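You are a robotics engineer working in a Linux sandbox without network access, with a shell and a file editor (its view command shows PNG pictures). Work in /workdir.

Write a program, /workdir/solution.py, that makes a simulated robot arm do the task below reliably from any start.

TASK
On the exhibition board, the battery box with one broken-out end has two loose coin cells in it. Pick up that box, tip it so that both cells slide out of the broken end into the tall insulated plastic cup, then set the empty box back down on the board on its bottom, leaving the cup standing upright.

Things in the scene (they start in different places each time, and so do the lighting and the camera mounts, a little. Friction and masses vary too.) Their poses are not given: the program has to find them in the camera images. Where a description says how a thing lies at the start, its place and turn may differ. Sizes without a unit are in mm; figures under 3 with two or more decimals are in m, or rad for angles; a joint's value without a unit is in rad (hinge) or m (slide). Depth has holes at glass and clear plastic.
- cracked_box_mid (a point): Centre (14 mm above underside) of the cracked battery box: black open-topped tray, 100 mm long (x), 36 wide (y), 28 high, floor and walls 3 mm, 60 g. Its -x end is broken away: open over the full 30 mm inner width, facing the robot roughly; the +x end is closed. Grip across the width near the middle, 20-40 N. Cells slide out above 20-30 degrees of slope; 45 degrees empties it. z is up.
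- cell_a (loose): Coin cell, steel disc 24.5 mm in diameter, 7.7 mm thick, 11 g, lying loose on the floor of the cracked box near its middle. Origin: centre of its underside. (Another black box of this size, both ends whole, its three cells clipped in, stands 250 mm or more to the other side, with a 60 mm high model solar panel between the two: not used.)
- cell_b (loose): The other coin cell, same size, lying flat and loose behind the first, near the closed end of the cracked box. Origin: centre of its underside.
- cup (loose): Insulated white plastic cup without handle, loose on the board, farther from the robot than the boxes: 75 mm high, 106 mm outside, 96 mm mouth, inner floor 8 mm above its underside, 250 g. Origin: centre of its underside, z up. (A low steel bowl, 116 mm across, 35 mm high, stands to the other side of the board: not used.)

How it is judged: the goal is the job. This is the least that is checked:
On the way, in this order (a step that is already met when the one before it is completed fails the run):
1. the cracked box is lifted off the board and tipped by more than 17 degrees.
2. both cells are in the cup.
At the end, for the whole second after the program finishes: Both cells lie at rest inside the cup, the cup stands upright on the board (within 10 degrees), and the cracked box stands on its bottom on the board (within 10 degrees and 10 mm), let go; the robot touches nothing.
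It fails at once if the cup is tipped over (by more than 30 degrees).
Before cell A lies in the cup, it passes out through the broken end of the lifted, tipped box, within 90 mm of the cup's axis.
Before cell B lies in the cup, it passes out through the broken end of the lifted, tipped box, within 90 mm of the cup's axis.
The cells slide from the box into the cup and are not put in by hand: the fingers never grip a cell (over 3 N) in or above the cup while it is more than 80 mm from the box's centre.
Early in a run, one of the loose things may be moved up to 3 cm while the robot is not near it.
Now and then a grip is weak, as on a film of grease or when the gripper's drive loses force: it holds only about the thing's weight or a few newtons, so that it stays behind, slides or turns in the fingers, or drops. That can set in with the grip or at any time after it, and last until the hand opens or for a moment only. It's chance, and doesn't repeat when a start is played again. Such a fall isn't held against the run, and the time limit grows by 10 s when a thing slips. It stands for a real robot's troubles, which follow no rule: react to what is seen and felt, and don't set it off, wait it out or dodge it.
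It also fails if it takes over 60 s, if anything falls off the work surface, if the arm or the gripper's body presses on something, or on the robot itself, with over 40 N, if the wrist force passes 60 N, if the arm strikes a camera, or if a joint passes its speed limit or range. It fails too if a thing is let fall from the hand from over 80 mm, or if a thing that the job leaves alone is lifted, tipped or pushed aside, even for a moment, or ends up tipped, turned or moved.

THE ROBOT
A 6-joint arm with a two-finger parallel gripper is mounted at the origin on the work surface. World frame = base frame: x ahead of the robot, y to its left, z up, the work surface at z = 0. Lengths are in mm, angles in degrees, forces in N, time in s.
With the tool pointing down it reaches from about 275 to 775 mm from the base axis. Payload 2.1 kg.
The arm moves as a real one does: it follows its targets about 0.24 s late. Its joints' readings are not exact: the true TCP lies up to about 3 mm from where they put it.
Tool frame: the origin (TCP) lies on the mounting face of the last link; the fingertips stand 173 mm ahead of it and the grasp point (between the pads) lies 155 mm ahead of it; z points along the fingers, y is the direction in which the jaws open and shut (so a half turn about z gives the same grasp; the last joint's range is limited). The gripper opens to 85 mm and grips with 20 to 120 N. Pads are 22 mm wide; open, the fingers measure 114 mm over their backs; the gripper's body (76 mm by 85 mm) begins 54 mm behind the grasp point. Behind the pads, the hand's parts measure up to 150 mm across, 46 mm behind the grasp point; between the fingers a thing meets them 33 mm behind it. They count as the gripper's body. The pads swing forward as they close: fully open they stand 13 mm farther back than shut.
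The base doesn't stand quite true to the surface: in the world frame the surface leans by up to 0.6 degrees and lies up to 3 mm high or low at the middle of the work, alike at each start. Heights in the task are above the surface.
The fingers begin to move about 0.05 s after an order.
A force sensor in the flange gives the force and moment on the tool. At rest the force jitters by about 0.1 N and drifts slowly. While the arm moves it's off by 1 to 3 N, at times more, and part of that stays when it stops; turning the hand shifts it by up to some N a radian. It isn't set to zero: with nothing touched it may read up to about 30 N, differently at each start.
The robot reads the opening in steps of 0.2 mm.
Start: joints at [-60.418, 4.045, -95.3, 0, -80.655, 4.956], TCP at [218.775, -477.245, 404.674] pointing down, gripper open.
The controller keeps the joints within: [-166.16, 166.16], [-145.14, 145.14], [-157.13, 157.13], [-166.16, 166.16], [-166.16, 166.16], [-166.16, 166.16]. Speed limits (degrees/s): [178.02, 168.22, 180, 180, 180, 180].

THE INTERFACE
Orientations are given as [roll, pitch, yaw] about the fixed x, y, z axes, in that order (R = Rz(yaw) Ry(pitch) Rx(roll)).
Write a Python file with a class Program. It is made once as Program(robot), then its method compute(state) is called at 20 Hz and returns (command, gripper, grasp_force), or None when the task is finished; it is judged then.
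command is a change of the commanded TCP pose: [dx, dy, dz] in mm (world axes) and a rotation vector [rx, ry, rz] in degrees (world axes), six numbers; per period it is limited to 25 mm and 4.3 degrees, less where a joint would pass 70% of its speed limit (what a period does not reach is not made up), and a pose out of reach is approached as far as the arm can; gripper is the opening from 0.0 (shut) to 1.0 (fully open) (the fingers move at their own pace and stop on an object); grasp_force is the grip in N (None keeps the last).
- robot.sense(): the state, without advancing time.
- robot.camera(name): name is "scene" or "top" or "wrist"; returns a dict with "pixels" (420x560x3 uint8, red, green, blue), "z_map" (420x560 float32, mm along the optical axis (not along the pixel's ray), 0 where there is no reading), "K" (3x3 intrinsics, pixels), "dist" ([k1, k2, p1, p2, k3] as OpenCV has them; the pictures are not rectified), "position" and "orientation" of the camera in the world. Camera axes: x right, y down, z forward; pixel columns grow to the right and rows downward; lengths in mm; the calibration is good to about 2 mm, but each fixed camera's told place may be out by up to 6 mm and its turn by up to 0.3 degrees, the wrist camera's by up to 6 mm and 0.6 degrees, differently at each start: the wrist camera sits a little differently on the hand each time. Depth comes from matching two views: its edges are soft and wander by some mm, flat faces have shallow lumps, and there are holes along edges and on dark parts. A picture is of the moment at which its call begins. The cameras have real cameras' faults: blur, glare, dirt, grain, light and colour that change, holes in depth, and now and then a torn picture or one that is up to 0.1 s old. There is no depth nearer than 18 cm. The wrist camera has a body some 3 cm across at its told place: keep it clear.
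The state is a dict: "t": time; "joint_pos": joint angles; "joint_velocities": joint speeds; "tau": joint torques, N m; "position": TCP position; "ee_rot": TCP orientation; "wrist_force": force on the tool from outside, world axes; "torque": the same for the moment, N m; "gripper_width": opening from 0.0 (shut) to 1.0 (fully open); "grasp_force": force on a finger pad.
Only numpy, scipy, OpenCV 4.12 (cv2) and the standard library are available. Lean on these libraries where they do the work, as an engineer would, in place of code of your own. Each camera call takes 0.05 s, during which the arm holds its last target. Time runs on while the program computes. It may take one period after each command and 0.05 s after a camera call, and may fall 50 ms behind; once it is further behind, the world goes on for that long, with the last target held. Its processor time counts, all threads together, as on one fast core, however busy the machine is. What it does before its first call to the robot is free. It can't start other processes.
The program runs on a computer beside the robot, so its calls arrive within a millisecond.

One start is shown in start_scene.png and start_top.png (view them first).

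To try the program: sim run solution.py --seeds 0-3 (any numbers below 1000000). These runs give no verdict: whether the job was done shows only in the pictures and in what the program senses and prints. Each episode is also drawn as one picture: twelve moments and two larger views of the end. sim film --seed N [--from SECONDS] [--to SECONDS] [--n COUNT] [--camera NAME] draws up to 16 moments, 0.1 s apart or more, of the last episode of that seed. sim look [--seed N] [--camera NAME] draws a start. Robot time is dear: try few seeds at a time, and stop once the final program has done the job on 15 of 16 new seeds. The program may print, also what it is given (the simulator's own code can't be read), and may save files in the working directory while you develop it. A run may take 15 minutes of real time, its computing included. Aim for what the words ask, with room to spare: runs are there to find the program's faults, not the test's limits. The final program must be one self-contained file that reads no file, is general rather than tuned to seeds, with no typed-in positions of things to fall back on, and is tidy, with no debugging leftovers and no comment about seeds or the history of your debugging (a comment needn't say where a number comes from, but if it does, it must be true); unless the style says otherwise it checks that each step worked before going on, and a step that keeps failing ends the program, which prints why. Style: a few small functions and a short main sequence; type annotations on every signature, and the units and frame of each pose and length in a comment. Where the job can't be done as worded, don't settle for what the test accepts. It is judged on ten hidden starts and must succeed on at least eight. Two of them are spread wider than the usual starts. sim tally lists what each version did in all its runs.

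View /workdir/start_scene.png

View /workdir/start_top.png

```bash
cd /workdir; ls -la; sim --help; sim run --help; sim look --help; sim film --help; nproc; python3 -V
```

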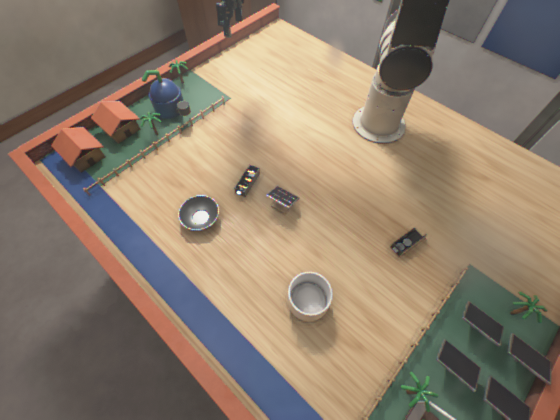

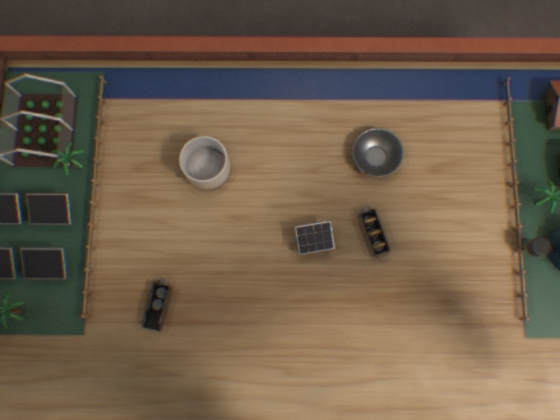

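```text
total 584
drwxr-xr-x  3 agent agent   4096 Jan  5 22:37 .
drwxr-xr-x 23 root  root    4096 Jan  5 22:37 ..
drwxr-xr-x  2 agent agent   4096 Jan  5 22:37 pics
-rw-r--r--  1 agent agent 307815 Jan  1  1970 start_scene.png
-rw-r--r--  1 agent agent 270756 Jan  1  1970 start_top.png
usage: sim [-h] {run,look,film,tally} ...

positional arguments:
  {run,look,film,tally}

options:
  -h, --help            show this help message and exit
usage: sim run [-h] [--seeds SEEDS] [--film] program

positional arguments:
  program

options:
  -h, --help     show this help message and exit
  --seeds SEEDS
  --film
usage: sim look [-h] [--seed SEED] [--camera CAMERA]

options:
  -h, --help       show this help message and exit
  --seed SEED
  --camera CAMERA
usage: sim film [-h] [--seed SEED] [--from START] [--to STOP] [--n N]
                [--camera CAMERA]

options:
  -h, --help       show this help message and exit
  --seed SEED
  --from START
  --to STOP
  --n N
  --camera CAMERA
4
Python 3.13.15
```

```bash
cd /workdir; mkdir -p data; cat > grab.py <<'E'
import pickle,glob,time,os
class Program:
    def __init__(s,r): s.r=r
    def compute(s,st):
        d={n:s.r.camera(n) for n in("top","scene","wrist")}
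        d['top2']=s.r.camera('top'); d['st']=st
        n='/workdir/data/g%d.pkl'%time.time_ns()
        pickle.dump(d,open(n,'wb')); print(n)
        return None
E
time sim run grab.py --seeds 0-7; ls data pics; python3 -c "
import pickle,glob
for f in sorted(glob.glob('data/g*'))[:2]:
  d=pickle.load(open(f,'rb'));print(d['st'])
  for n in ('top','scene','wrist'): print(n,{k:v for k,v in d[n].items() if k not in('pixels','z_map')})
"
```

```text
seed 0: ran (1.5 s)
  peaks (forces smoothed over 0.04 s; joint_speed as a share of its limit): {'wrist_N': 0.02, 'joint_speed': 0.0}
  printed:
    /workdir/data/g1799188649206150760.pkl
seed 1: ran (1.5 s)
  peaks (forces smoothed over 0.04 s; joint_speed as a share of its limit): {'wrist_N': 0.02, 'joint_speed': 0.0}
  printed:
    /workdir/data/g1799188649243802636.pkl
seed 2: ran (1.5 s)
  peaks (forces smoothed over 0.04 s; joint_speed as a share of its limit): {'wrist_N': 0.02, 'joint_speed': 0.0}
  printed:
    /workdir/data/g1799188649195285793.pkl
seed 3: ran (1.5 s)
  peaks (forces smoothed over 0.04 s; joint_speed as a share of its limit): {'wrist_N': 0.02, 'joint_speed': 0.0}
  printed:
    /workdir/data/g1799188649195169073.pkl
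seed 4: ran (1.5 s)
  peaks (forces smoothed over 0.04 s; joint_speed as a share of its limit): {'wrist_N': 0.02, 'joint_speed': 0.0}
  printed:
    /workdir/data/g1799188652025998791.pkl
seed 5: ran (1.5 s)
  peaks (forces smoothed over 0.04 s; joint_speed as a share of its limit): {'wrist_N': 0.02, 'joint_speed': 0.0}
  printed:
    /workdir/data/g1799188651972071681.pkl
seed 6: ran (1.5 s)
  peaks (forces smoothed over 0.04 s; joint_speed as a share of its limit): {'wrist_N': 0.02, 'joint_speed': 0.0}
  printed:
    /workdir/data/g1799188651873686115.pkl
seed 7: ran (1.5 s)
  peaks (forces smoothed over 0.04 s; joint_speed as a share of its limit): {'wrist_N': 0.02, 'joint_speed': 0.0}
  printed:
    /workdir/data/g1799188651940487044.pkl
8 run
data:
g1799188649195169073.pkl
g1799188649195285793.pkl
g1799188649206150760.pkl
g1799188649243802636.pkl
g1799188651873686115.pkl
g1799188651940487044.pkl
g1799188651972071681.pkl
g1799188652025998791.pkl

pics:
{'t': 0.0, 'joint_pos': array([-6.04177178e+01,  4.06560319e+00, -9.53259192e+01,  4.12073463e-03,
       -8.06533289e+01,  4.95603639e+00]), 'joint_velocities': array([-0.05807312,  0.05571272, -0.02986299,  0.05543487,  0.02080991,
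       -0.05868112]), 'tau': array([ 1.01689136e-01, -2.43486479e+01,  2.13615888e+01, -7.76493048e-01,
        2.12598787e-03, -1.95318052e-03]), 'position': array([ 218.7600396 , -477.18536784,  404.25800321]), 'ee_rot': array([-1.79999824e+02,  4.50348862e-02, -6.53744248e+01]), 'wrist_force': array([ 8.56939364, -0.07099186,  0.72891179]), 'torque': array([-0.01310045, -0.10975196,  0.07393007]), 'grasp_force': 0.0, 'gripper_width': 1.0002810304449647}
top {'K': array([[533.16666667,   0.        , 286.26666667],
       [  0.        , 533.16666667, 221.4       ],
       [  0.        ,   0.        ,   1.        ]]), 'dist': array([-0.0038,  0.    ,  0.    ,  0.    ,  0.    ]), 'position': array([ 314.03620775,   36.2073706 , 1192.1798236 ]), 'orientation': array([-1.70695999e+02,  5.72511106e-02, -8.86749606e+01])}
scene {'K': array([[321.72,   0.  , 279.5 ],
       [  0.  , 321.72, 209.5 ],
       [  0.  ,   0.  ,   1.  ]]), 'dist': array([0., 0., 0., 0., 0.]), 'position': array([866.23478485, 321.4216276 , 844.15052743]), 'orientation': array([-150.63056689,    0.50923524,  130.44467106])}
wrist {'K': array([[378.35 ,   0.   , 280.375],
       [  0.   , 378.175, 209.85 ],
       [  0.   ,   0.   ,   1.   ]]), 'dist': array([-0.028 ,  0.0185,  0.    ,  0.    ,  0.    ]), 'position': array([ 248.22138314, -556.14324504,  371.98471348]), 'orientation': array([ 1.60894891e+02, -1.68842398e-02, -1.55399829e+02])}
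{'t': 0.0, 'joint_pos': array([-6.04163047e+01,  4.06586535e+00, -9.53244640e+01,  4.28631180e-03,
       -8.06568751e+01,  4.95797300e+00]), 'joint_velocities': array([-0.04004716, -0.04802113,  0.0277639 ,  0.03364626,  0.10875676,
       -0.08438554]), 'tau': array([ 1.13047813e-01, -2.43285493e+01,  2.13646462e+01, -7.91718644e-01,
       -4.27813491e-03, -9.78281119e-03]), 'position': array([ 218.77075763, -477.17725538,  404.2681229 ]), 'ee_rot': array([-1.79999867e+02,  4.73932648e-02, -6.53749751e+01]), 'wrist_force': array([ -0.70285111,  -6.65007971, -26.15676626]), 'torque': array([ 0.18408622, -0.38322837,  0.09365481]), 'grasp_force': 0.0, 'gripper_width': 1.0002810304449647}
top {'K': array([[533.16666667,   0.        , 286.26666667],
       [  0.        , 533.16666667, 221.4       ],
       [  0.        ,   0.        ,   1.        ]]), 'dist': array([-0.0038,  0.    ,  0.    ,  0.    ,  0.    ]), 'position': array([ 301.0058561 ,   53.00038011, 1191.18567845]), 'orientation': array([-168.98414262,   -1.91187763,  -89.17589463])}
scene {'K': array([[321.72,   0.  , 279.5 ],
       [  0.  , 321.72, 209.5 ],
       [  0.  ,   0.  ,   1.  ]]), 'dist': array([0., 0., 0., 0., 0.]), 'position': array([867.01007735, 336.85510649, 842.79012888]), 'orientation': array([-150.02149775,    0.84283997,  131.35326968])}
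wrist {'K': array([[378.35 ,   0.   , 280.375],
       [  0.   , 378.175, 209.85 ],
       [  0.   ,   0.   ,   1.   ]]), 'dist': array([-0.028 ,  0.0185,  0.    ,  0.    ,  0.    ]), 'position': array([ 248.23090602, -556.13339141,  371.98701609]), 'orientation': array([ 1.60894891e+02, -1.68842398e-02, -1.55399829e+02])}

real	0m5.798s
user	0m0.015s
sys	0m0.005s
```

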